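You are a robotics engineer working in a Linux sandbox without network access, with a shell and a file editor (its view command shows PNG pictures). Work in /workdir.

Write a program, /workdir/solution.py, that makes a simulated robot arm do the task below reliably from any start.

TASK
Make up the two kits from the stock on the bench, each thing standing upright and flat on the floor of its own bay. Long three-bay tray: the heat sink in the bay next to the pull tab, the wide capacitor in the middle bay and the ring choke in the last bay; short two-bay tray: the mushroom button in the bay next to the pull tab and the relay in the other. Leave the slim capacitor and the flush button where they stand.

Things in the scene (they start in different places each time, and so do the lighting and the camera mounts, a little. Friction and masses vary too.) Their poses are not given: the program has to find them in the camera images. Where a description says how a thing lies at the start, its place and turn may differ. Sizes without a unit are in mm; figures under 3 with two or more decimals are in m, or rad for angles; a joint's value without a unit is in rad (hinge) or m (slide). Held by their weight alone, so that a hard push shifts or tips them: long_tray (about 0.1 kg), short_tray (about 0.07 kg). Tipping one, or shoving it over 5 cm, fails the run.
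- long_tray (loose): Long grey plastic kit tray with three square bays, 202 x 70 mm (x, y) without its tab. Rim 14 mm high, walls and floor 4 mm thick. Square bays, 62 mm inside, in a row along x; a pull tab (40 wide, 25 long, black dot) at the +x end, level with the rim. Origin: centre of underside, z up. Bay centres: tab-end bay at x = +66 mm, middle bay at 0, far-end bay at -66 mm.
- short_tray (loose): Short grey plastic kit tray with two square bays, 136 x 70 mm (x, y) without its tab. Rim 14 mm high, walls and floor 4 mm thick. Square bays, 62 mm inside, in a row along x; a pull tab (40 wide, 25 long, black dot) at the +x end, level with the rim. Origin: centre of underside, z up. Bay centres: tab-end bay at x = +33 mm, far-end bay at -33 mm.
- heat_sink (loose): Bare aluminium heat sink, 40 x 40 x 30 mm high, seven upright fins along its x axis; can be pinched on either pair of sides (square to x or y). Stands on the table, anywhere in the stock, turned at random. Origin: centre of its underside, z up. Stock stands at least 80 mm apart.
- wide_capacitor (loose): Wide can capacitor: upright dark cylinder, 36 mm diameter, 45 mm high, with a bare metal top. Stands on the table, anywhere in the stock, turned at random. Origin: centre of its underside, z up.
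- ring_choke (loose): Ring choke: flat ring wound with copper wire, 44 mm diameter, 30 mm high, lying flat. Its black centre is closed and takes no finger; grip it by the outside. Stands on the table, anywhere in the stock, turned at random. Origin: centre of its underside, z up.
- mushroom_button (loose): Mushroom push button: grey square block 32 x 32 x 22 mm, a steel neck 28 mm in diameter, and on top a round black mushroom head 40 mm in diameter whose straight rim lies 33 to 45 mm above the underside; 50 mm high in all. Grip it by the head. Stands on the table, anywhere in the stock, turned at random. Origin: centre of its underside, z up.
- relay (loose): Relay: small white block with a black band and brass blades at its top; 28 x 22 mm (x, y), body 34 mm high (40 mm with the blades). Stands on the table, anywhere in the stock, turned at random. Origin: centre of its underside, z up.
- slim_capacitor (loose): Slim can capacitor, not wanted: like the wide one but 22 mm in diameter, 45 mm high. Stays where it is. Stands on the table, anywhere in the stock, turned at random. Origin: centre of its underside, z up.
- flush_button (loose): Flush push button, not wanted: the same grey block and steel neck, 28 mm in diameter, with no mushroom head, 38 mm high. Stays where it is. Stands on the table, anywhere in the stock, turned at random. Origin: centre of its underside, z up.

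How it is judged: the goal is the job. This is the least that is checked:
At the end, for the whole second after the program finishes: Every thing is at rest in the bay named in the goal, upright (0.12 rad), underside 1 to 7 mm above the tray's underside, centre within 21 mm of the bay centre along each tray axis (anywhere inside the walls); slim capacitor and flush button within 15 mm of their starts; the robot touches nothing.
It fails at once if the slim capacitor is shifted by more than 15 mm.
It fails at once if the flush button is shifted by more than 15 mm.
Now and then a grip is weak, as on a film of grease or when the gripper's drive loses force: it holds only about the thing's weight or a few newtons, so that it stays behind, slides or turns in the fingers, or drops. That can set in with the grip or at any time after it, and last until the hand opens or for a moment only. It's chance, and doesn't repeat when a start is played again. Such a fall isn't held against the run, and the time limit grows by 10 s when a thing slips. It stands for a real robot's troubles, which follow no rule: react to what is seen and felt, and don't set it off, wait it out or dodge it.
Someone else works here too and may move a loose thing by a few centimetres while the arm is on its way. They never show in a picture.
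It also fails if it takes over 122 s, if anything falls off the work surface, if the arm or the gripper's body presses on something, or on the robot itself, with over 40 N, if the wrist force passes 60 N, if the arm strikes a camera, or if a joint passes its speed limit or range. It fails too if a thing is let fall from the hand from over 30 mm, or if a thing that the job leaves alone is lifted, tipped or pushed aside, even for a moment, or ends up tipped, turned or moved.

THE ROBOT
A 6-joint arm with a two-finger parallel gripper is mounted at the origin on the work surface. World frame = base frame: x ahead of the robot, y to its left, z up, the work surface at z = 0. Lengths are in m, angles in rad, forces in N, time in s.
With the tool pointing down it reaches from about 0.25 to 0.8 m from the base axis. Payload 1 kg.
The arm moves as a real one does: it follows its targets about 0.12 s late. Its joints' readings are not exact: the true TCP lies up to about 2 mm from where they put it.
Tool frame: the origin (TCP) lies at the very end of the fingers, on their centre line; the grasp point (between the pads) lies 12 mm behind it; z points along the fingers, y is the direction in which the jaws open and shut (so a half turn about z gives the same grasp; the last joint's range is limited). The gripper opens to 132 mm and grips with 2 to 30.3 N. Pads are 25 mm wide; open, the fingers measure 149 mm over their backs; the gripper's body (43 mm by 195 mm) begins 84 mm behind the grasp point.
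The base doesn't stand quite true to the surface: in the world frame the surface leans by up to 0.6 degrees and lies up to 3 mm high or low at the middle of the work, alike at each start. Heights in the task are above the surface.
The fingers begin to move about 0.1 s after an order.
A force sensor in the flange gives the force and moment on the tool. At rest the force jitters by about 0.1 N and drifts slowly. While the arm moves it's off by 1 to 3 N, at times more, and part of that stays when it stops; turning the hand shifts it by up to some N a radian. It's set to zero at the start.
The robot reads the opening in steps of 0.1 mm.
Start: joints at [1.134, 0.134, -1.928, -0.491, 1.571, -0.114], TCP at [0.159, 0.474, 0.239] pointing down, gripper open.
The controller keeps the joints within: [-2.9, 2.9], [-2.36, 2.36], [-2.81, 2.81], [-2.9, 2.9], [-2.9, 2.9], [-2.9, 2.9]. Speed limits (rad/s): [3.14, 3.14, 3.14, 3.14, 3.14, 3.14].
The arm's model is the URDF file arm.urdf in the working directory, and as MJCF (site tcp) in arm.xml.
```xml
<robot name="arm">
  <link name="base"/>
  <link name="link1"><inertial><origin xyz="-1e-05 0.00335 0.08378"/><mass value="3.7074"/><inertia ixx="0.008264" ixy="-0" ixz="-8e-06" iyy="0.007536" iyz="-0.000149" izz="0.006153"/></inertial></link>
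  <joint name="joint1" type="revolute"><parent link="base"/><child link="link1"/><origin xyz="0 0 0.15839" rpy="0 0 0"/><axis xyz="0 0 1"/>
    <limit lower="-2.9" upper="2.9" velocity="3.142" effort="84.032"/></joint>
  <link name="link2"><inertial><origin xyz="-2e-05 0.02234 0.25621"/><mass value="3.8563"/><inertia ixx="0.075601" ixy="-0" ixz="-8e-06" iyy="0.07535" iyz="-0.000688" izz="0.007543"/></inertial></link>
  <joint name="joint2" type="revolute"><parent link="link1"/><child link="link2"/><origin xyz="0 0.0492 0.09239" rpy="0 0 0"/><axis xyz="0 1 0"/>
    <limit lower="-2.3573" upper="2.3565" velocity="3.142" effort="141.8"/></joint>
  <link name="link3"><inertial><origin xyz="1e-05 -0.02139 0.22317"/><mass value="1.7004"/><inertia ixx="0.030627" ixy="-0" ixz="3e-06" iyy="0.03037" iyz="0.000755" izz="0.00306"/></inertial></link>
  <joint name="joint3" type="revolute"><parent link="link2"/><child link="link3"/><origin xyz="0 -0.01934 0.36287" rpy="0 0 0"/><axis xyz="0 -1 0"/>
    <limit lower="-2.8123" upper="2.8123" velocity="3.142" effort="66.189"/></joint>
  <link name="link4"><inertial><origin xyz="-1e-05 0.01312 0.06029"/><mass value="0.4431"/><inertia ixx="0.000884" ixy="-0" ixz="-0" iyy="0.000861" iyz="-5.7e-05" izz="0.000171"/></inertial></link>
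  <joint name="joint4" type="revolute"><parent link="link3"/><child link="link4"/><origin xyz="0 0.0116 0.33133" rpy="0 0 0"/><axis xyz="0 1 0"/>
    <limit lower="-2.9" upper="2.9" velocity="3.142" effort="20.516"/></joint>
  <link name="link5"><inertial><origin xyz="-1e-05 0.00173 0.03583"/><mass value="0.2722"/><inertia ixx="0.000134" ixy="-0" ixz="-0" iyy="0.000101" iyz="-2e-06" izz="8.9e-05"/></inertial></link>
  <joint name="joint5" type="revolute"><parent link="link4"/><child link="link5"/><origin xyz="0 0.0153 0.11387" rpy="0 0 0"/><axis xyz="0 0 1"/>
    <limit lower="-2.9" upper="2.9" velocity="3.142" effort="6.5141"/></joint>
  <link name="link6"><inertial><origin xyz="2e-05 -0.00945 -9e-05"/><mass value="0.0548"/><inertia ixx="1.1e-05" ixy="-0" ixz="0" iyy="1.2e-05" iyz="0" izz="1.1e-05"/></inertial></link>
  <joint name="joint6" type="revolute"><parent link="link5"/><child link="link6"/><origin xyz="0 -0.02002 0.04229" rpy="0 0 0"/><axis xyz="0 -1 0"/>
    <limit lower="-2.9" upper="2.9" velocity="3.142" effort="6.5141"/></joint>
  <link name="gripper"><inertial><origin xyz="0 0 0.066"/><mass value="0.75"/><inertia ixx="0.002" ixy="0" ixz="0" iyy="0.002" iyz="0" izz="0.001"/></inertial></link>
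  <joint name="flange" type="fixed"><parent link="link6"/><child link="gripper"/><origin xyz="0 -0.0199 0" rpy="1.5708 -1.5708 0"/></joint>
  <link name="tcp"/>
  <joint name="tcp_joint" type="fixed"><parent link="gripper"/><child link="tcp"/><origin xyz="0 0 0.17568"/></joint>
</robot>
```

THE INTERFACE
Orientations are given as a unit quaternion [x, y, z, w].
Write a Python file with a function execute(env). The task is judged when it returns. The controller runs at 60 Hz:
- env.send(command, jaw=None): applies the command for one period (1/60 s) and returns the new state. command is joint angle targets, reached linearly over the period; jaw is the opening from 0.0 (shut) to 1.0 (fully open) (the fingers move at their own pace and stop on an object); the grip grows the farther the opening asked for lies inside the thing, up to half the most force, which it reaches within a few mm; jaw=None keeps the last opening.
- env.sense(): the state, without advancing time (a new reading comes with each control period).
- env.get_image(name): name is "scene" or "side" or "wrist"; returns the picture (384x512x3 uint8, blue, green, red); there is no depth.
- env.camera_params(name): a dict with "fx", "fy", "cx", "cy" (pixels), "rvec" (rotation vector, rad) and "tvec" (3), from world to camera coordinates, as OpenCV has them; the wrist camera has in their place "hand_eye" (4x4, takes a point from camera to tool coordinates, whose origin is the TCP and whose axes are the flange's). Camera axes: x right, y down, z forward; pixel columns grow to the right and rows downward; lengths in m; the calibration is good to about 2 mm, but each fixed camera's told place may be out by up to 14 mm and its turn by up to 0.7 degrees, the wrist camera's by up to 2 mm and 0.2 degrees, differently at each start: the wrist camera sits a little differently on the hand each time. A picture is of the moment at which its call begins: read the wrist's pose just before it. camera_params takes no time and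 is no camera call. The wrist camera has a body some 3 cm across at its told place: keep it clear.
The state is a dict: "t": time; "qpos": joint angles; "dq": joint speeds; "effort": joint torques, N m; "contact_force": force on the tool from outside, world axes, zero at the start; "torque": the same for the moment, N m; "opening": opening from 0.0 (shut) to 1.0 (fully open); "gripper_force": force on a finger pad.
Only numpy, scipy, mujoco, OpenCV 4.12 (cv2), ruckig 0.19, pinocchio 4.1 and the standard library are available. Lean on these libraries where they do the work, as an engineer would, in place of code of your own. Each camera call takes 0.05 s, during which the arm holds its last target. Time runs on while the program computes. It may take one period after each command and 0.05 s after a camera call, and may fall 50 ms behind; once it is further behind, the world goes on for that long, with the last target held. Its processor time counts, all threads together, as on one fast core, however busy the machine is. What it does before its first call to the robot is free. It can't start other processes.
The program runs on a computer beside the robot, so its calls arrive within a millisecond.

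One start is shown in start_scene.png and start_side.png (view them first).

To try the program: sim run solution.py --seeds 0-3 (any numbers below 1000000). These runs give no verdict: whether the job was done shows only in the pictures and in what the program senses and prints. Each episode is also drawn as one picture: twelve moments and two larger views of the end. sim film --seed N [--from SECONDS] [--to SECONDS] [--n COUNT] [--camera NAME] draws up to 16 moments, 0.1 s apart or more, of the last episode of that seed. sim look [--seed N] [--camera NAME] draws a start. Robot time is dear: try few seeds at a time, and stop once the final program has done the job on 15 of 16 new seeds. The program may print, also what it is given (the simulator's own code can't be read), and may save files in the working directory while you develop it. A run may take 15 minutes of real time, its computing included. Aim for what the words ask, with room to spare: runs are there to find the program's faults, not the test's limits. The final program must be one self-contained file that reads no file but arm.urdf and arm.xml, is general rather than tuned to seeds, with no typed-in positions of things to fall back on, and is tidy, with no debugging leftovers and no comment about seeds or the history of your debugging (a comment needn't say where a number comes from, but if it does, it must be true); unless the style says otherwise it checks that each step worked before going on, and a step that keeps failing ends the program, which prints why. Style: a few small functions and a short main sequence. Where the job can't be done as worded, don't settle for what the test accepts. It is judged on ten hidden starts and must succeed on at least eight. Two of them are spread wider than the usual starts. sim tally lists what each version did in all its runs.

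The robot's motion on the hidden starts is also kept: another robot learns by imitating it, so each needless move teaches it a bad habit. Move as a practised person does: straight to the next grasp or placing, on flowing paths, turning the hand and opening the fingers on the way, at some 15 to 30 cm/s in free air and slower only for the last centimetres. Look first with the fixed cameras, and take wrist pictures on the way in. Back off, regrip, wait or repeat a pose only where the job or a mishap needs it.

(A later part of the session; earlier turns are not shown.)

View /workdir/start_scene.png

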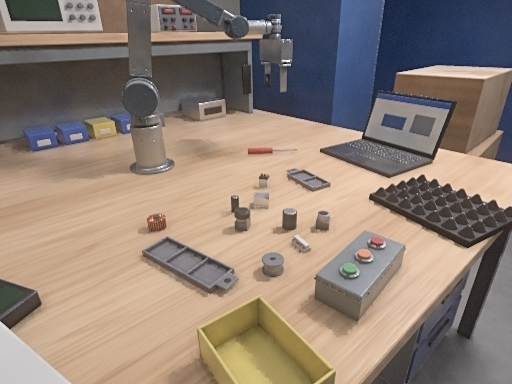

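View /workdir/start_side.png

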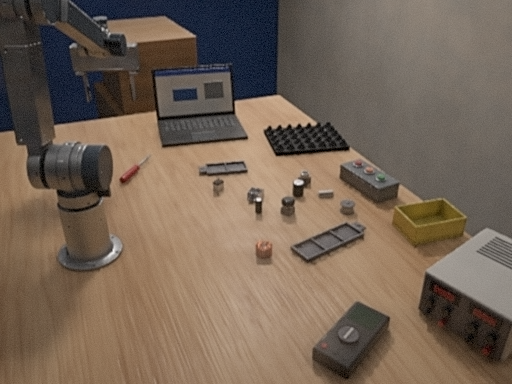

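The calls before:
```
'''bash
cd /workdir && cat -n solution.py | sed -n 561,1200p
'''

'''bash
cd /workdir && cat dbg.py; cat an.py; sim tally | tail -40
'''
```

```text
   561	                        self.astray.discard(name)
   562	                        self.things.pop(name, None)
   563	
   564	    def candidates(self, spot):
   565	        """The things that may be standing at a spot, and the parts that may have fallen there."""
   566	        standing = [name for name in FACES if name not in self.seated]
   567	        if not self.astray:
   568	            return standing, []
   569	        sure = {name: seen.pose for name, seen in self.things.items() if seen.score > 0.5 and not seen.fall}
   570	        taken = any(distance(spot, pose) < 0.012 for pose in sure.values())
   571	        return ([name for name in standing if name in self.astray or distance(sure.get(name, spot), spot) < 0.08],
   572	                [] if taken else [name for name in self.astray if name not in sure])
   573	
   574	    def read_stock(self, view, now):
   575	        spots, unnamed = self.stock_spots(view), []
   576	        for spot in spots:
   577	            yield
   578	            seen = identify(view, spot, *self.candidates(spot))
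   579	            old = self.things.get(seen.name)
   580	            needed = 0.33 if seen.fall or old and distance(old.pose, seen.pose) < 0.01 else 0.43
   581	            if seen.score > needed and not self.tray_at(seen.pose[:2], 0.005):
   582	                self.note(seen, now)
   583	            else:
   584	                unnamed.append(spot)
   585	        self.unnamed = unnamed
   586	        self.unvisited = [xy for xy in self.unvisited if self.tray_at(xy) or not view.shows(xy, 0.04)]
   587	        for name, old in list(self.things.items()):     # forget things whose place is plainly empty
   588	            xy = old.pose[:2]
   589	            if (old.score and not self.tray_at(xy, 0.04) and view.shows(xy, 0.035)
   590	                    and all(distance(xy, spot) > 0.03 for spot in spots)):
   591	                del self.things[name]
   592	
   593	    def read(self, view, now):
   594	        """Take in a wrist picture, yielding between the pieces of work."""
   595	        for name in self.trays:
   596	            yield from self.read_tray(view, name, now)
   597	        yield from self.read_bays(view, now)
   598	        yield from self.read_stock(view, now)
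   599	
   600	
   601	# ---------------------------------------------------------------- the arm
   602	
   603	class Axes:
   604	    """Jerk-limited motion of a group of coordinates whose goal may change at any time."""
   605	
   606	    def __init__(self, acceleration, jerk):
   607	        size = len(jerk)
   608	        self.solver, self.path = ruckig.Ruckig(size), ruckig.Trajectory(size)
   609	        self.input = ruckig.InputParameter(size)
   610	        self.input.max_acceleration, self.input.max_jerk = acceleration, jerk
   611	
   612	    @property
   613	    def position(self):
   614	        return np.array(self.input.current_position)
   615	
   616	    def plan(self, goal, speed, glide=0.0):
   617	        """Plan to stop at the goal or, given `glide`, just to settle to that velocity."""
   618	        wish = self.input
   619	        wish.control_interface = ruckig.ControlInterface.Velocity if glide else ruckig.ControlInterface.Position
   620	        wish.target_position, wish.max_velocity, wish.target_velocity = list(goal), list(speed), [glide] * len(goal)
   621	        for synchronization in (ruckig.Synchronization.Phase, ruckig.Synchronization.No):
   622	            wish.synchronization = synchronization
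   623	            with suppress(ruckig.RuckigError):      # it can't synchronise vanishingly small moves
   624	                self.solver.calculate(wish, self.path)
   625	                return self.path
   626	        raise Failure("no path could be planned")
   627	
   628	    def advance(self, seconds):
   629	        now = self.input
   630	        now.current_position, now.current_velocity, now.current_acceleration = (
   631	            np.round(self.path.at_time(seconds), 10).tolist())
   632	
   633	    def reset(self, position):
   634	        self.input.current_position = list(position)
   635	        self.input.current_velocity = self.input.current_acceleration = [0.0] * len(position)
   636	
   637	
   638	# The TCP goes to xy and z, the hand to yaw and to `tilt` about its jaw axis. It moves sideways only
   639	# above `clear`, rises towards `cruise` on the way, and sinks the last `creep` of the way slowly.
   640	# On the way down it halts at an upward push of `limit`.
   641	Course = namedtuple("Course", "xy z yaw clear cruise tilt creep limit", defaults=(0.0, 0.0, np.inf))
   642	
   643	
   644	class Arm:
   645	    """Moves the hand along its course in rounded up-over-down arcs."""
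   646	
   647	    def __init__(self, env):
   648	        self.env = env
   649	        self.model = pin.buildModelFromUrdf("arm.urdf")
   650	        self.data, self.frame = self.model.createData(), self.model.getFrameId("tcp")
   651	        self.camera = env.camera_params("wrist")
   652	        self.state = env.sense()
   653	        self.joints = np.array(self.state["qpos"])
   654	        self.opening = self.width
   655	        self.level = Axes([0.9, 0.9, 4.0, 3.0], [6.0, 6.0, 24.0, 15.0])     # x, y, yaw, tilt
   656	        self.height = Axes([0.9], [7.0])
   657	        self.pushes = deque([0.0], maxlen=24)
   658	        self.touched = False
   659	        self.looked_at, self.owed = -np.inf, 0.0
   660	        self.halt()
   661	
   662	    now = property(lambda self: self.state["t"])
   663	    width = property(lambda self: self.state["opening"] * JAW_SPAN)
   664	    xy = property(lambda self: self.level.position[:2])     # xy, z and yaw are as commanded
   665	    z = property(lambda self: self.height.position[0])
   666	    yaw = property(lambda self: self.level.position[2])
   667	
   668	    def tool(self, joints=None):
   669	        """The tool's pose for some joint angles, by default the measured ones."""
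   670	        pin.framesForwardKinematics(self.model, self.data, np.array(self.state["qpos"] if joints is None else joints))
   671	        return self.data.oMf[self.frame].copy()
   672	
   673	    def above_goal(self, tolerance=0.007):
   674	        course, angles = self.course, self.level.position[2:]
   675	        return distance(course.xy, self.xy) < tolerance and abs(angles - (course.yaw, course.tilt)).max() < 20 * tolerance
   676	
   677	    def arrived(self):
   678	        return self.above_goal(0.0015) and abs(self.z - self.course.z) < 0.0015
   679	
   680	    def halt(self):
   681	        """Stay where the hand is now."""
   682	        tool = self.tool()
   683	        _, tilt, yaw = pin.rpy.matrixToRpy(tool.rotation)
   684	        *xy, z = tool.translation
   685	        self.heading = np.r_[xy, nearest_turn(yaw, 2 * np.pi, self.joints[0] - self.joints[5]), tilt]
   686	        self.level.reset(self.heading)
   687	        self.height.reset([z])
   688	        self.course = Course(np.array(xy), z, self.heading[2], 0, z, tilt)
   689	
   690	    def rise(self, z):
   691	        """Go straight up."""
   692	        self.course = Course(self.xy, z, self.yaw, 0, z, self.level.position[3])
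   693	
   694	    def plan_height(self):
   695	        goal, creep = self.course.z, self.course.creep
   696	        if creep and self.z > goal + 0.003:
   697	            braking = self.height.plan([goal], [SINK_SPEED], glide=-CREEP_SPEED)
   698	            if braking.at_time(braking.duration)[0][0] < goal + creep:
   699	                return braking
   700	        return self.height.plan([goal], [RISE_SPEED if goal > self.z else SINK_SPEED])
   701	
   702	    def plan(self):
   703	        """Start sideways just before the rise clears the stock, and down just before the sideways move ends."""
   704	        course, close = self.course, self.above_goal()
   705	        free = (close or self.z > course.clear
   706	                or self.height.plan([course.cruise], [RISE_SPEED]).at_time(0.22)[0][0] > course.clear)
   707	        if free:
   708	            self.heading = np.r_[course.xy, course.yaw, course.tilt]
   709	        way = abs(self.heading[:2] - self.xy) + 0.01
   710	        spin = 0.9 if course.tilt or abs(self.level.position[3]) > 0.05 else 1.5
   711	        duration = self.level.plan(self.heading, np.r_[TRAVEL_SPEED * way / np.hypot(*way), spin, 0.8]).duration
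   712	        on_arrival = self.plan_height().at_time(max(duration - 0.24, 0))[0][0]
   713	        if not close and (not free or on_arrival < max(course.clear, course.z + 0.001)):
   714	            early = not free or duration > 0.55
   715	            self.height.plan([course.cruise if early else max(self.z, course.clear + 0.002)], [RISE_SPEED])
   716	
   717	    def solve(self):
   718	        """Bring the joint targets to the commanded pose."""
   719	        x, y, yaw, tilt = self.level.position
   720	        target = pin.SE3(pin.rpy.rpyToMatrix(np.pi, tilt, yaw), np.array([x, y, self.z]))
   721	        for _ in range(3):
   722	            error = pin.log6(self.tool(self.joints).actInv(target)).vector
   723	            jacobian = pin.computeFrameJacobian(self.model, self.data, self.joints, self.frame)
   724	            self.joints = self.joints + np.linalg.solve(jacobian.T @ jacobian + 1e-5 * np.eye(6), jacobian.T @ error)
   725	        if np.any(abs(self.joints) > self.model.upperPositionLimit - 0.02) or self.joints[2] > -0.2:
   726	            raise Failure("the arm can't reach the pose it needs")
   727	
   728	    def tick(self, lead=0.0):
   729	        """Follow the course for one control period."""
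   730	        seconds = DT + lead + self.owed
   731	        pieces = round(seconds / DT)
   732	        for _ in range(pieces):
   733	            self.plan()
   734	            self.level.advance(seconds / pieces)
   735	            self.height.advance(seconds / pieces)
   736	        self.owed = lead
   737	        self.solve()
   738	        self.state = self.env.send(self.joints, float(np.clip(self.opening / JAW_SPAN, 0, 1)))
   739	        self.pushes.append(self.state["contact_force"][2])
   740	        if (self.z < self.course.clear and self.above_goal()
   741	                and self.pushes[-1] > np.median(self.pushes) + self.course.limit):
   742	            self.touched = True
   743	            self.halt()
   744	
   745	    def until(self, done, seconds):
   746	        """Follow the course until done() or the time is up; tells which."""
   747	        end = self.now + seconds
   748	        while not done() and self.now < end:
   749	            self.tick()
   750	        return done()
   751	
   752	    def go(self, course):
   753	        """Follow a course to its end; tells whether the hand touched something on the way down."""
   754	        self.course, self.touched = course, False
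   755	        self.until(self.arrived, 8)
   756	        return self.touched
   757	
   758	    def work(self, pieces):
   759	        """Run through a generator's work, keeping the arm moving in between."""
   760	        deadline = time.process_time() + 0.015
   761	        for _ in pieces:
   762	            if time.process_time() > deadline:
   763	                self.tick()
   764	                deadline = time.process_time() + 0.006
   765	
   766	    def look(self, held=None):
   767	        """A wrist picture on the move, with the hand and what it holds masked out."""
   768	        self.tick(lead=0.025)   # the camera holds the target for 0.05 s: make up half before, half after
   769	        tool, half = self.tool(), self.width / 2
   770	        image = self.env.get_image("wrist")
   771	        self.state = self.env.sense()
   772	        self.looked_at = self.now
   773	        boxes = [box for side in (-1, 1) for box in (
   774	            ((-0.015, 0.015), (side * (half - 0.002), side * (half + 0.012)), (0.003, -0.1)),
   775	            ((-0.02, 0.02), (side * half, side * 0.1), (-0.085, -0.1)))]
   776	        if held:
   777	            radius, depth = min(FACES[held].radius, 0.022) + 0.001, PARTS[held].grip
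   778	            boxes.append(((-radius, radius), (-radius, radius), (depth, depth - FACES[held].height)))
   779	        hidden = [np.array(list(product(*box))) @ tool.rotation.T + tool.translation for box in boxes]
   780	        camera = np.linalg.inv(tool.homogeneous @ np.array(self.camera["hand_eye"]))
   781	        return View(image, intrinsics(self.camera) @ camera[:3], hidden)
   782	
   783	
   784	# ---------------------------------------------------------------- steps
   785	
   786	def glance(arm, bench, held=None):
   787	    view = arm.look(held)
   788	    arm.work(bench.read(view, arm.now))
   789	
   790	
   791	def next_picture(arm, interval):
   792	    """Move on until the next picture is due and the fingers are out of its way, or the course ends."""
   793	    def due():
   794	        unblocked = arm.tool().translation[2] > CLEAR - 0.015 or arm.above_goal() and arm.course.z < arm.z
   795	        return arm.now > arm.looked_at + interval and unblocked
   796	
   797	    arm.until(lambda: due() or arm.arrived(), 1)
   798	
   799	
   800	def steady(old, new):
   801	    """Keep an aim that only jitters."""
   802	    return old if distance(old, new) < 0.0025 else new
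   803	
   804	
   805	def bay_yaw(bench, name):
   806	    """The hand's yaw that opens the jaws across the tray, with the camera away from the base."""
   807	    bay = bench.bay(name)
   808	    return nearest_turn(bay[2], np.pi, bearing(bay))
   809	
   810	
   811	def finger_room(bench, name, xy, yaw, opening):
   812	    corners = np.array([(x * PAD / 2, side * (opening / 2 + y * FINGER))
   813	                        for x, y, side in product((-1, 0, 1), (0, 1), (-1, 1))])
   814	    return bench.room(name, xy + corners @ turn(yaw).T).min()
   815	
   816	
   817	def choose_grasp(bench, name, yaw_now):
   818	    """The yaw and opening that keep the fingers clear of neighbours with little turning."""
   819	    part, pose, final = PARTS[name], bench.things[name].pose, bay_yaw(bench, name)
   820	    if part.sides:
   821	        yaws = nearest_turn(pose[2], part.sides, final) + part.sides * np.array([-1, 0, 1])
   822	    else:
   823	        yaws = np.r_[yaw_now, final + np.radians(np.arange(-90, 91, 15))]
   824	    grasps = [(yaw, part.width + 2 * gap) for yaw in yaws for gap in (0.012, 0.007) if abs(yaw - bearing(pose)) < 2.6]
   825	
   826	    def cost(grasp):
   827	        yaw, opening = grasp
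   828	        cramp = max(0.009 - finger_room(bench, name, pose[:2], yaw, opening), 0)
   829	        return 500 * cramp - 50 * opening + abs(yaw - yaw_now) + 0.8 * abs(yaw - final)
   830	
   831	    return min(grasps, key=cost)
   832	
   833	
   834	def reach(arm, bench, name):
   835	    """Bring the open fingers down round an upright part, watching it all the way."""
   836	    xy, yaw, cruise = bench.things[name].pose[:2], bay_yaw(bench, name), max(arm.z, 0.125)
   837	    end, arm.touched = arm.now + 9, False
   838	    while name in bench.things and not bench.things[name].fall and not arm.touched and arm.now < end:
   839	        xy = steady(xy, bench.things[name].pose[:2])
   840	        yaw, opening = choose_grasp(bench, name, yaw)
   841	        if arm.z > CLEAR - 0.01:
   842	            arm.opening = opening
   843	        in_sight = arm.now - bench.seen_at.get(name, -np.inf) < 0.8
   844	        z = bench.ground(xy) + PARTS[name].grip if in_sight or distance(xy, arm.xy) > 0.08 else CLEAR + 0.015
   845	        arm.course = Course(xy, z, yaw, CLEAR, cruise, limit=6)
   846	        next_picture(arm, 0.28 if distance(xy, arm.xy) < 0.14 else 0.42)
   847	        arrived = arm.arrived() and not arm.touched
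   848	        glance(arm, bench)
   849	        if arrived and name in bench.things:
   850	            if arm.now - bench.seen_at.get(name, -np.inf) > 0.8:
   851	                del bench.things[name]
   852	            elif in_sight and distance(bench.things[name].pose, arm.xy) < 0.005:
   853	                return True
   854	    return complain(f"the fingers met something on the way down to the {name}" if arm.touched
   855	                    else f"the {name} does not stand where it seemed to")
   856	
   857	
   858	def grip(arm, name, width):
   859	    """Close the jaws and check by their opening that the part is between them."""
   860	    arm.opening = width - 0.012
   861	    arm.until(lambda: arm.state["gripper_force"] > 10, 0.6)
   862	    return (-0.003 < arm.width - width < 0.008
   863	            or complain(f"the jaws closed to {arm.width * 1000:.0f} mm on the {name}"))
   864	
   865	
   866	def carry(arm, bench, name, in_hand):
   867	    """Take the held part to its bay until it touches down; gives how far above the floor, or None if lost."""
   868	    part, xy = PARTS[name], arm.xy
   869	    clear, end, arm.touched = CLEAR + part.grip, arm.now + 8, False
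   870	    while arm.width > part.width - 0.005:
   871	        yaw = bay_yaw(bench, name)
   872	        xy = steady(xy, bench.bay(name)[:2] - turn(yaw) @ (in_hand, 0))
   873	        floor = surface(xy) + FLOOR + part.grip
   874	        if arm.touched or arm.z < floor - 0.007 and distance(xy, arm.xy) < 0.007:
   875	            return arm.z - floor
   876	        if arm.now > end:
   877	            raise Failure(f"can't make out the {part.tray} to put the {name} in")
   878	        if part.tray in bench.seen_at or distance(xy, arm.xy) > 0.04:
   879	            arm.course = Course(xy, floor - 0.008, yaw, clear, clear + 0.01, creep=0.014, limit=3.5)
   880	        else:
   881	            arm.course = Course(xy, 0.2, yaw, clear, 0.2)
   882	        interval = 0.25 if distance(xy, arm.xy) < 0.14 else 0.45
   883	        if arm.now > arm.looked_at + interval and arm.z > floor + 0.035:
   884	            glance(arm, bench, held=name)
   885	        else:
   886	            arm.tick()
   887	    if arm.z < arm.tool().translation[2] - 0.003:
   888	        arm.halt()      # don't come down on the part
   889	    return None
   890	
   891	
   892	def place(arm, bench, name):
   893	    """Set the held part down in its bay; if it lands high, lift it, look again and try once more."""
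   894	    in_hand = local(np.r_[arm.xy, arm.yaw], bench.things.pop(name).pose[:2])[0]
   895	    bench.astray.discard(name)
   896	    height = carry(arm, bench, name, in_hand)
   897	    if height is not None and height > 0.006:
   898	        print(f"the {name} touched down {height * 1000:.0f} mm early")
   899	        bench.astray.add(name)
   900	        arm.rise(arm.z + 0.07)
   901	        arm.until(arm.arrived, 1.5)
   902	        glance(arm, bench, held=name)
   903	        height = carry(arm, bench, name, in_hand)
   904	    return height is not None or complain(f"the {name} slipped out of the fingers")
   905	
   906	
   907	def let_go(arm, width, rise_to=0.11):
   908	    """Open the fingers and, once they are off the part, start to rise."""
   909	    arm.opening = width + 0.022
   910	    arm.until(lambda: arm.state["gripper_force"] < 0.5, 0.6)
   911	    arm.rise(max(arm.z, rise_to))
   912	
   913	
   914	def look_for_stray(arm, bench, name):
   915	    """Look over the place where a part left the hand, from higher and higher until it shows."""
   916	    xy = arm.xy
   917	    bench.things.pop(name, None)
   918	    bench.astray.add(name)
   919	    for z in (0.11, 0.17, 0.26):
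   920	        arm.go(Course(xy, z, np.clip(arm.yaw, -1.5, 1.5), CLEAR, z))
   921	        glance(arm, bench)
   922	        if name in bench.things or name in bench.seated:
   923	            return
   924	
   925	
   926	def kit(arm, bench, name):
   927	    """Take one upright part to its bay."""
   928	    if reach(arm, bench, name):
   929	        placed = grip(arm, name, PARTS[name].width) and place(arm, bench, name)
   930	        let_go(arm, PARTS[name].width)
   931	        if placed:
   932	            bench.set_down.add(name)
   933	        else:
   934	            look_for_stray(arm, bench, name)
   935	
   936	
   937	def free_place(bench, name, near):
   938	    """Where, and with which yaw, a part can be stood down by a hand that leans far over to one side."""
   939	    points = work_area(0.025)[0].reshape(-1, 2)
   940	    points = [xy for xy in points if 0.36 < np.hypot(*xy) < 0.62 and distance(xy, bench.middle) < 0.27]
   941	    under_hand = np.array([(0, 0), (-0.035, 0), *product((-0.07, -0.12), (-0.08, -0.04, 0, 0.04, 0.08))])
   942	    options = [(xy, bearing(xy) + side * np.pi / 2) for xy in points for side in (-1, 1)]
   943	
   944	    def merit(option):
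   945	        xy, yaw = option
   946	        room = bench.room(name, xy + under_hand @ turn(yaw).T)
   947	        return (20 * min(room[:2].min(), 0.055) + 4 * min(room[2:].min(), 0.02)
   948	                - 0.3 * distance(xy, near) - 0.02 * abs(yaw - near[2]))
   949	
   950	    return max(options, key=merit)
   951	
   952	
   953	def stand_up(arm, bench, name):
   954	    """Give a fallen part a quarter turn: grip it with the hand leaning one way, set it down leaning the other."""
   955	    def grasp_yaw(seen):
   956	        period = 2 * np.pi if seen.fall[0] < 180 else PARTS[name].sides or 0.3
   957	        yaw = nearest_turn(seen.pose[2], period, bearing(seen.pose) - 0.1)
   958	        return np.clip(yaw, bearing(seen.pose) - 2.85, bearing(seen.pose) + 2.65)
   959	
   960	    def fingertips(xy, z, yaw, tilt):
   961	        return xy - turn(yaw) @ (PAD_DEPTH * np.sin(tilt), 0), z - PAD_DEPTH * np.cos(tilt), yaw
   962	
   963	    seen = bench.things[name]
   964	    arm.go(Course(seen.pose[:2], 0.11, grasp_yaw(seen), CLEAR, 0.125))
   965	    glance(arm, bench)
   966	    seen = bench.things.get(name)
   967	    if not seen or bench.seen_at[name] < arm.looked_at:
   968	        return bench.things.pop(name, None)
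   969	    if not seen.fall or abs(grasp_yaw(seen) - arm.yaw) > 0.6:
   970	        return None
   971	    length, width, height = model(name, seen.fall)[2]
   972	    lever, yaw, tilt = max(0.022, length - 0.013), grasp_yaw(seen), np.radians(24)
   973	    xy = seen.pose[:2] + turn(yaw) @ (lever - length / 2, 0)
   974	    opening = width + (0.02 if finger_room(bench, name, xy, yaw, width + 0.02) > 0.006 else 0.012)
   975	    if finger_room(bench, name, xy, yaw, opening) < -0.006:
   976	        raise Failure(f"the fallen {name} lies too close to something else to be gripped")
   977	    arm.opening = opening
   978	    z = bench.ground(xy) + max(height / 2, 0.03 if bench.tray_at(xy, 0.035) else 0.021)
   979	    touched = arm.go(Course(*fingertips(xy, z, yaw, tilt), CLEAR + 0.01, 0.11, tilt, creep=0.015, limit=6))
   980	    if not touched and grip(arm, name, width):
   981	        (xy, yaw), tilt = free_place(bench, name, np.r_[xy, yaw]), np.radians(-58)
   982	        arm.go(Course(*fingertips(xy, surface(xy) + lever - 0.004, yaw, tilt), 0.105, 0.115, tilt, 0.018, 3.5))
   983	    let_go(arm, width - 0.004)
   984	    arm.until(lambda: arm.z > CLEAR + 0.02, 1)
   985	    return look_for_stray(arm, bench, name)
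   986	
   987	
   988	def search(arm, bench):
   989	    """Head for a place that the wrist camera has yet to see, and take a picture on the way."""
   990	    target = min(bench.unvisited, key=lambda xy: distance(xy, arm.xy) + 2 * distance(xy, bench.middle))
   991	    arm.course = Course(target, 0.15, np.clip(arm.course.yaw, -0.8, 0.8), CLEAR, 0.15)
   992	    next_picture(arm, 0.3)
   993	    if arm.arrived():
   994	        bench.unvisited = [xy for xy in bench.unvisited if xy is not target]
   995	    glance(arm, bench)
   996	
   997	
   998	def next_part(arm, bench):
   999	    """The nearest part still to be placed, looking for one if none is known; None when all are in."""
  1000	    rounds = 0
  1001	    while missing := [name for name in PARTS if name not in bench.seated]:
  1002	        known = [name for name in missing if name in bench.things]
  1003	        if known:
  1004	            return min(known, key=lambda name: distance(bench.things[name].pose, arm.xy))
  1005	        if rounds == 0 and set(missing) == bench.set_down:
  1006	            bench.unvisited = []
  1007	        if not bench.unvisited:
  1008	            rounds += 1
  1009	            if rounds > 3:
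  1010	                raise Failure(f"can't find the {', '.join(missing)}")
  1011	            if rounds > 1:
  1012	                bench.astray |= set(missing)
  1013	                bench.set_down.clear()
  1014	            bench.unvisited = [bench.bay(name)[:2] for name in bench.set_down] or [
  1015	                *bench.stock_spots(fixed_view(arm.env, "scene")), *[bench.bay(name)[:2] for name in missing]]
  1016	        search(arm, bench)
  1017	    return None
  1018	
  1019	
  1020	def execute(env):
  1021	    prepare_templates()
  1022	    try:
  1023	        bench = Bench(env)
  1024	        arm, tries = Arm(env), Counter()
  1025	        while name := next_part(arm, bench):
  1026	            tries[name] += 1
  1027	            if tries[name] > ATTEMPTS:
  1028	                raise Failure(f"the {name} could not be put in its bay in {ATTEMPTS} tries")
  1029	            if bench.things[name].fall:
  1030	                stand_up(arm, bench, name)
  1031	            else:
  1032	                kit(arm, bench, name)
  1033	        arm.rise(max(arm.z, 0.11))
  1034	        arm.until(arm.arrived, 1)
  1035	        print("both kits are made up")
  1036	    except Failure as failure:
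  1037	        print(f"stopped: {failure}")
```

```text
import pickle,glob,time,traceback,os,builtins
src=open('/workdir/solution.py').read()
G={'__name__':'sol','__file__':'/workdir/solution.py'}
exec(compile(src,'solution.py','exec'),G)
import numpy as np
G['prepare_templates']()
class Env:
    def __init__(s,e):s.e=e;s.log=[];s.pics=[];s.cp={}
    def send(s,c,jaw=None):
        r=s.e.send(c,jaw);s.log.append((np.array(c),jaw,r));return r
    def sense(s):return s.e.sense()
    def camera_params(s,n):s.cp[n]=s.e.camera_params(n);return s.cp[n]
    def get_image(s,n):
        st=s.e.sense();im=s.e.get_image(n);s.pics.append([n,st,im]);return im
def execute(env):
    e=Env(env);ev=[]
    T=lambda:e.log[-1][2]['t'] if e.log else 0
    def pr(*a):builtins.print('%.2f'%T(),*a);ev.append((T(),a))
    G['print']=pr
    V=G['View'].__init__
    def vi(s,im,P,h=()):V(s,im,P,h);e.pics[-1]+=[P,h]
    G['View'].__init__=vi
    def wrap(n):
        f=G[n]
        def g(*a,**k):
            r=f(*a,**k);ev.append((T(),(n,[x for x in a if isinstance(x,(str,float,tuple))],r)));return r
        G[n]=g
    for n in('identify','fit_tray','reach','grip','carry','seated','search','survey_trays','follow_bay','stand_up','look_for_stray','free_place'):
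        if n in G:wrap(n)
    F=G['follow']
    def fo(v,n,xy,fall=None,in_tray=False):
        r=F(v,n,xy,fall,in_tray)
        if in_tray:ev.append((T(),('inbay',[],r,list((r.pose[:2]-xy)*1000))))
        return r
    G['follow']=fo
    C=G['carry']
    def ca(arm,b,n,h):
        r=C(arm,b,n,h);ev.append((T(),('touch',n,arm.touched,r)));tl.append('%s:%s'%(n[:4],None if r is None else round(r*1000,1)));return r
    G['carry']=ca;tl=[]
    if os.path.exists('/workdir/hook.py'):exec(open('/workdir/hook.py').read(),G)
    try:G['execute'](e)
    except Exception:builtins.print(traceback.format_exc())
    w=0
    for c,j,r in e.log:
        k=int(j is not None and r['opening']>j+.03 and 0.3<r['gripper_force']<9)
        w=w+1 if k else 0
        if w==5:builtins.print('WEAK at %.2f force %.1f'%(r['t'],r['gripper_force']))
    key=int(e.pics[0][2].sum())%100000
    builtins.print('log',key,*tl)
    import cv2
    for p in e.pics:p[2]=cv2.imencode('.png',p[2])[1]
    plain=lambda x:[plain(y) for y in x] if isinstance(x,(tuple,list)) else x
    pickle.dump(dict(log=e.log,pics=e.pics,cp=e.cp,ev=plain(ev)),open('/workdir/data/r_%d.pkl'%key,'wb'))
import sys,pickle,numpy as np,cv2,pinocchio as pin
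from dev import tile
M=pin.buildModelFromUrdf('arm.urdf');D=M.createData();F=M.getFrameId('tcp')
def fk(q):
    pin.framesForwardKinematics(M,D,q);T=D.oMf[F];return np.r_[T.translation,np.arctan2(T.rotation[1,0],T.rotation[0,0])]
def R(k):
    d=pickle.load(open('data/r_%s.pkl'%k,'rb'))
    for p in d['pics']:
        if p[2].ndim<3:p[2]=cv2.imdecode(p[2],1)
    return d
def sheet(L,f='v1.png'):
    o=[]
    for k,ts in L:
        d=R(k)
        for t in ts:
            p=min(d['pics'],key=lambda p:abs(p[1]['t']-t));im=p[2].copy();cv2.putText(im,'%s %.2f z%.3f'%(k,p[1]['t'],fk(p[1]['qpos'])[2]),(5,15),0,.5,(0,255,255));o.append(im)
    cv2.imwrite(f,tile(o,4))
def plot(d,t0=0,t1=1e9,f='v0.png'):
    L=[l for l in d['log'] if t0<=l[2]['t']<=t1];t=np.array([l[2]['t'] for l in L]);p=np.array([fk(l[2]['qpos']) for l in L])
    v=np.r_[0,np.linalg.norm(np.diff(p[:,:3],axis=0),axis=1)/np.diff(t)]
    rows=[('x',p[:,0]),('y',p[:,1]),('z',p[:,2]),('yaw',p[:,3]),('v',v),('open',[l[2]['opening']*132 for l in L]),('grip',[l[2]['gripper_force'] for l in L]),('fz',[l[2]['contact_force'][2] for l in L])]
    im=np.full((130*len(rows),1800,3),255,'u1');X=lambda a:(a-t[0])/(t[-1]-t[0])*1790
    for s in range(int(t[0])+1,int(t[-1])+1):cv2.line(im,(int(X(s)),0),(int(X(s)),2000),(220,220,220));cv2.putText(im,str(s),(int(X(s)),im.shape[0]-3),0,.4,(0,0,0))
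    for i,(n,y) in enumerate(rows):
        y=np.array(y);cv2.polylines(im,[np.c_[X(t),130*i+120-(y-y.min())/(np.ptp(y)+1e-9)*105].astype('i4')],False,(200,0,0),1,cv2.LINE_AA);cv2.putText(im,'%s %.3f..%.3f'%(n,y.min(),y.max()),(5,130*i+12),0,.45,(0,0,200))
    for pc in d['pics']:cv2.circle(im,(int(X(pc[1]['t'])),130*4+126),2,(0,150,0),-1)
    cv2.imwrite(f,im)
def pics(d,t0,t1,f='v1.png',n=12):
    P=[p for p in d['pics'] if t0<=p[1]['t']<=t1];P=[P[i] for i in sorted(set(np.linspace(0,len(P)-1,n).round().astype(int)))];o=[]
    for p in P:
        im=p[2].copy();cv2.putText(im,'%.2f z%.3f'%(p[1]['t'],fk(p[1]['qpos'])[2]),(5,15),0,.5,(0,255,255));o.append(im)
    cv2.imwrite(f,tile(o,4))
def ev(d,t0=0,t1=1e9):
    last=None
    for t,e in d['ev']:
        if t0<=t<=t1:
            if t!=last:print('\n%.2f'%t,end=' ');last=t
            if e[0] in('identify','fit_tray','inbay') and e[2]:r=e[2];print('%s%s:%.2f(%d,%d,%d)%s'%('B-'*(e[0]=='inbay'),r[1][:5],r[0],*(r[2]*[1000,1000,57.3]).round(),r[3] if len(r)>3 and r[3] else ''),end=' ')
            else:print(e,end=' ')
    print()
if __name__=='__main__':
    d=R(sys.argv[1]);a=[float(x) for x in sys.argv[2:]] or [0,1e9];plot(d,*a);pics(d,*a);ev(d,*a)
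version 1, cap0.py: 2 runs, on seeds 0-1; peak wrist force 0 N, highest fall 0 mm, largest shift of a thing to be left alone 0 mm
version 2, cap0.py: 14 runs, on seeds 2-15; peak wrist force 0 N, highest fall 0 mm, largest shift of a thing to be left alone 0 mm
version 3, cap1.py: 2 runs, on seeds 0-1; peak wrist force 1 N, highest fall 0 mm, largest shift of a thing to be left alone 0 mm
version 4, cap2.py: 10 runs, on seeds 2-11; peak wrist force 2 N, highest fall 0 mm, largest shift of a thing to be left alone 0 mm
version 5, dbg.py: 2 runs, on seeds 0-1; peak wrist force 23 N, highest fall 0 mm, largest shift of a thing to be left alone 0 mm
version 6, dbg.py: 4 runs, on seeds 1-4; peak wrist force 16 N, highest fall 0 mm, largest shift of a thing to be left alone 0 mm
version 7, dbg.py: 12 runs, on seeds 5-12,20-23; peak wrist force 17 N, highest fall 55 mm, largest shift of a thing to be left alone 39 mm
version 8, dbg.py: 14 runs, on seeds 24-37; peak wrist force 38 N, highest fall 62 mm, largest shift of a thing to be left alone 2 mm
The program as it stands hasn't run.
```

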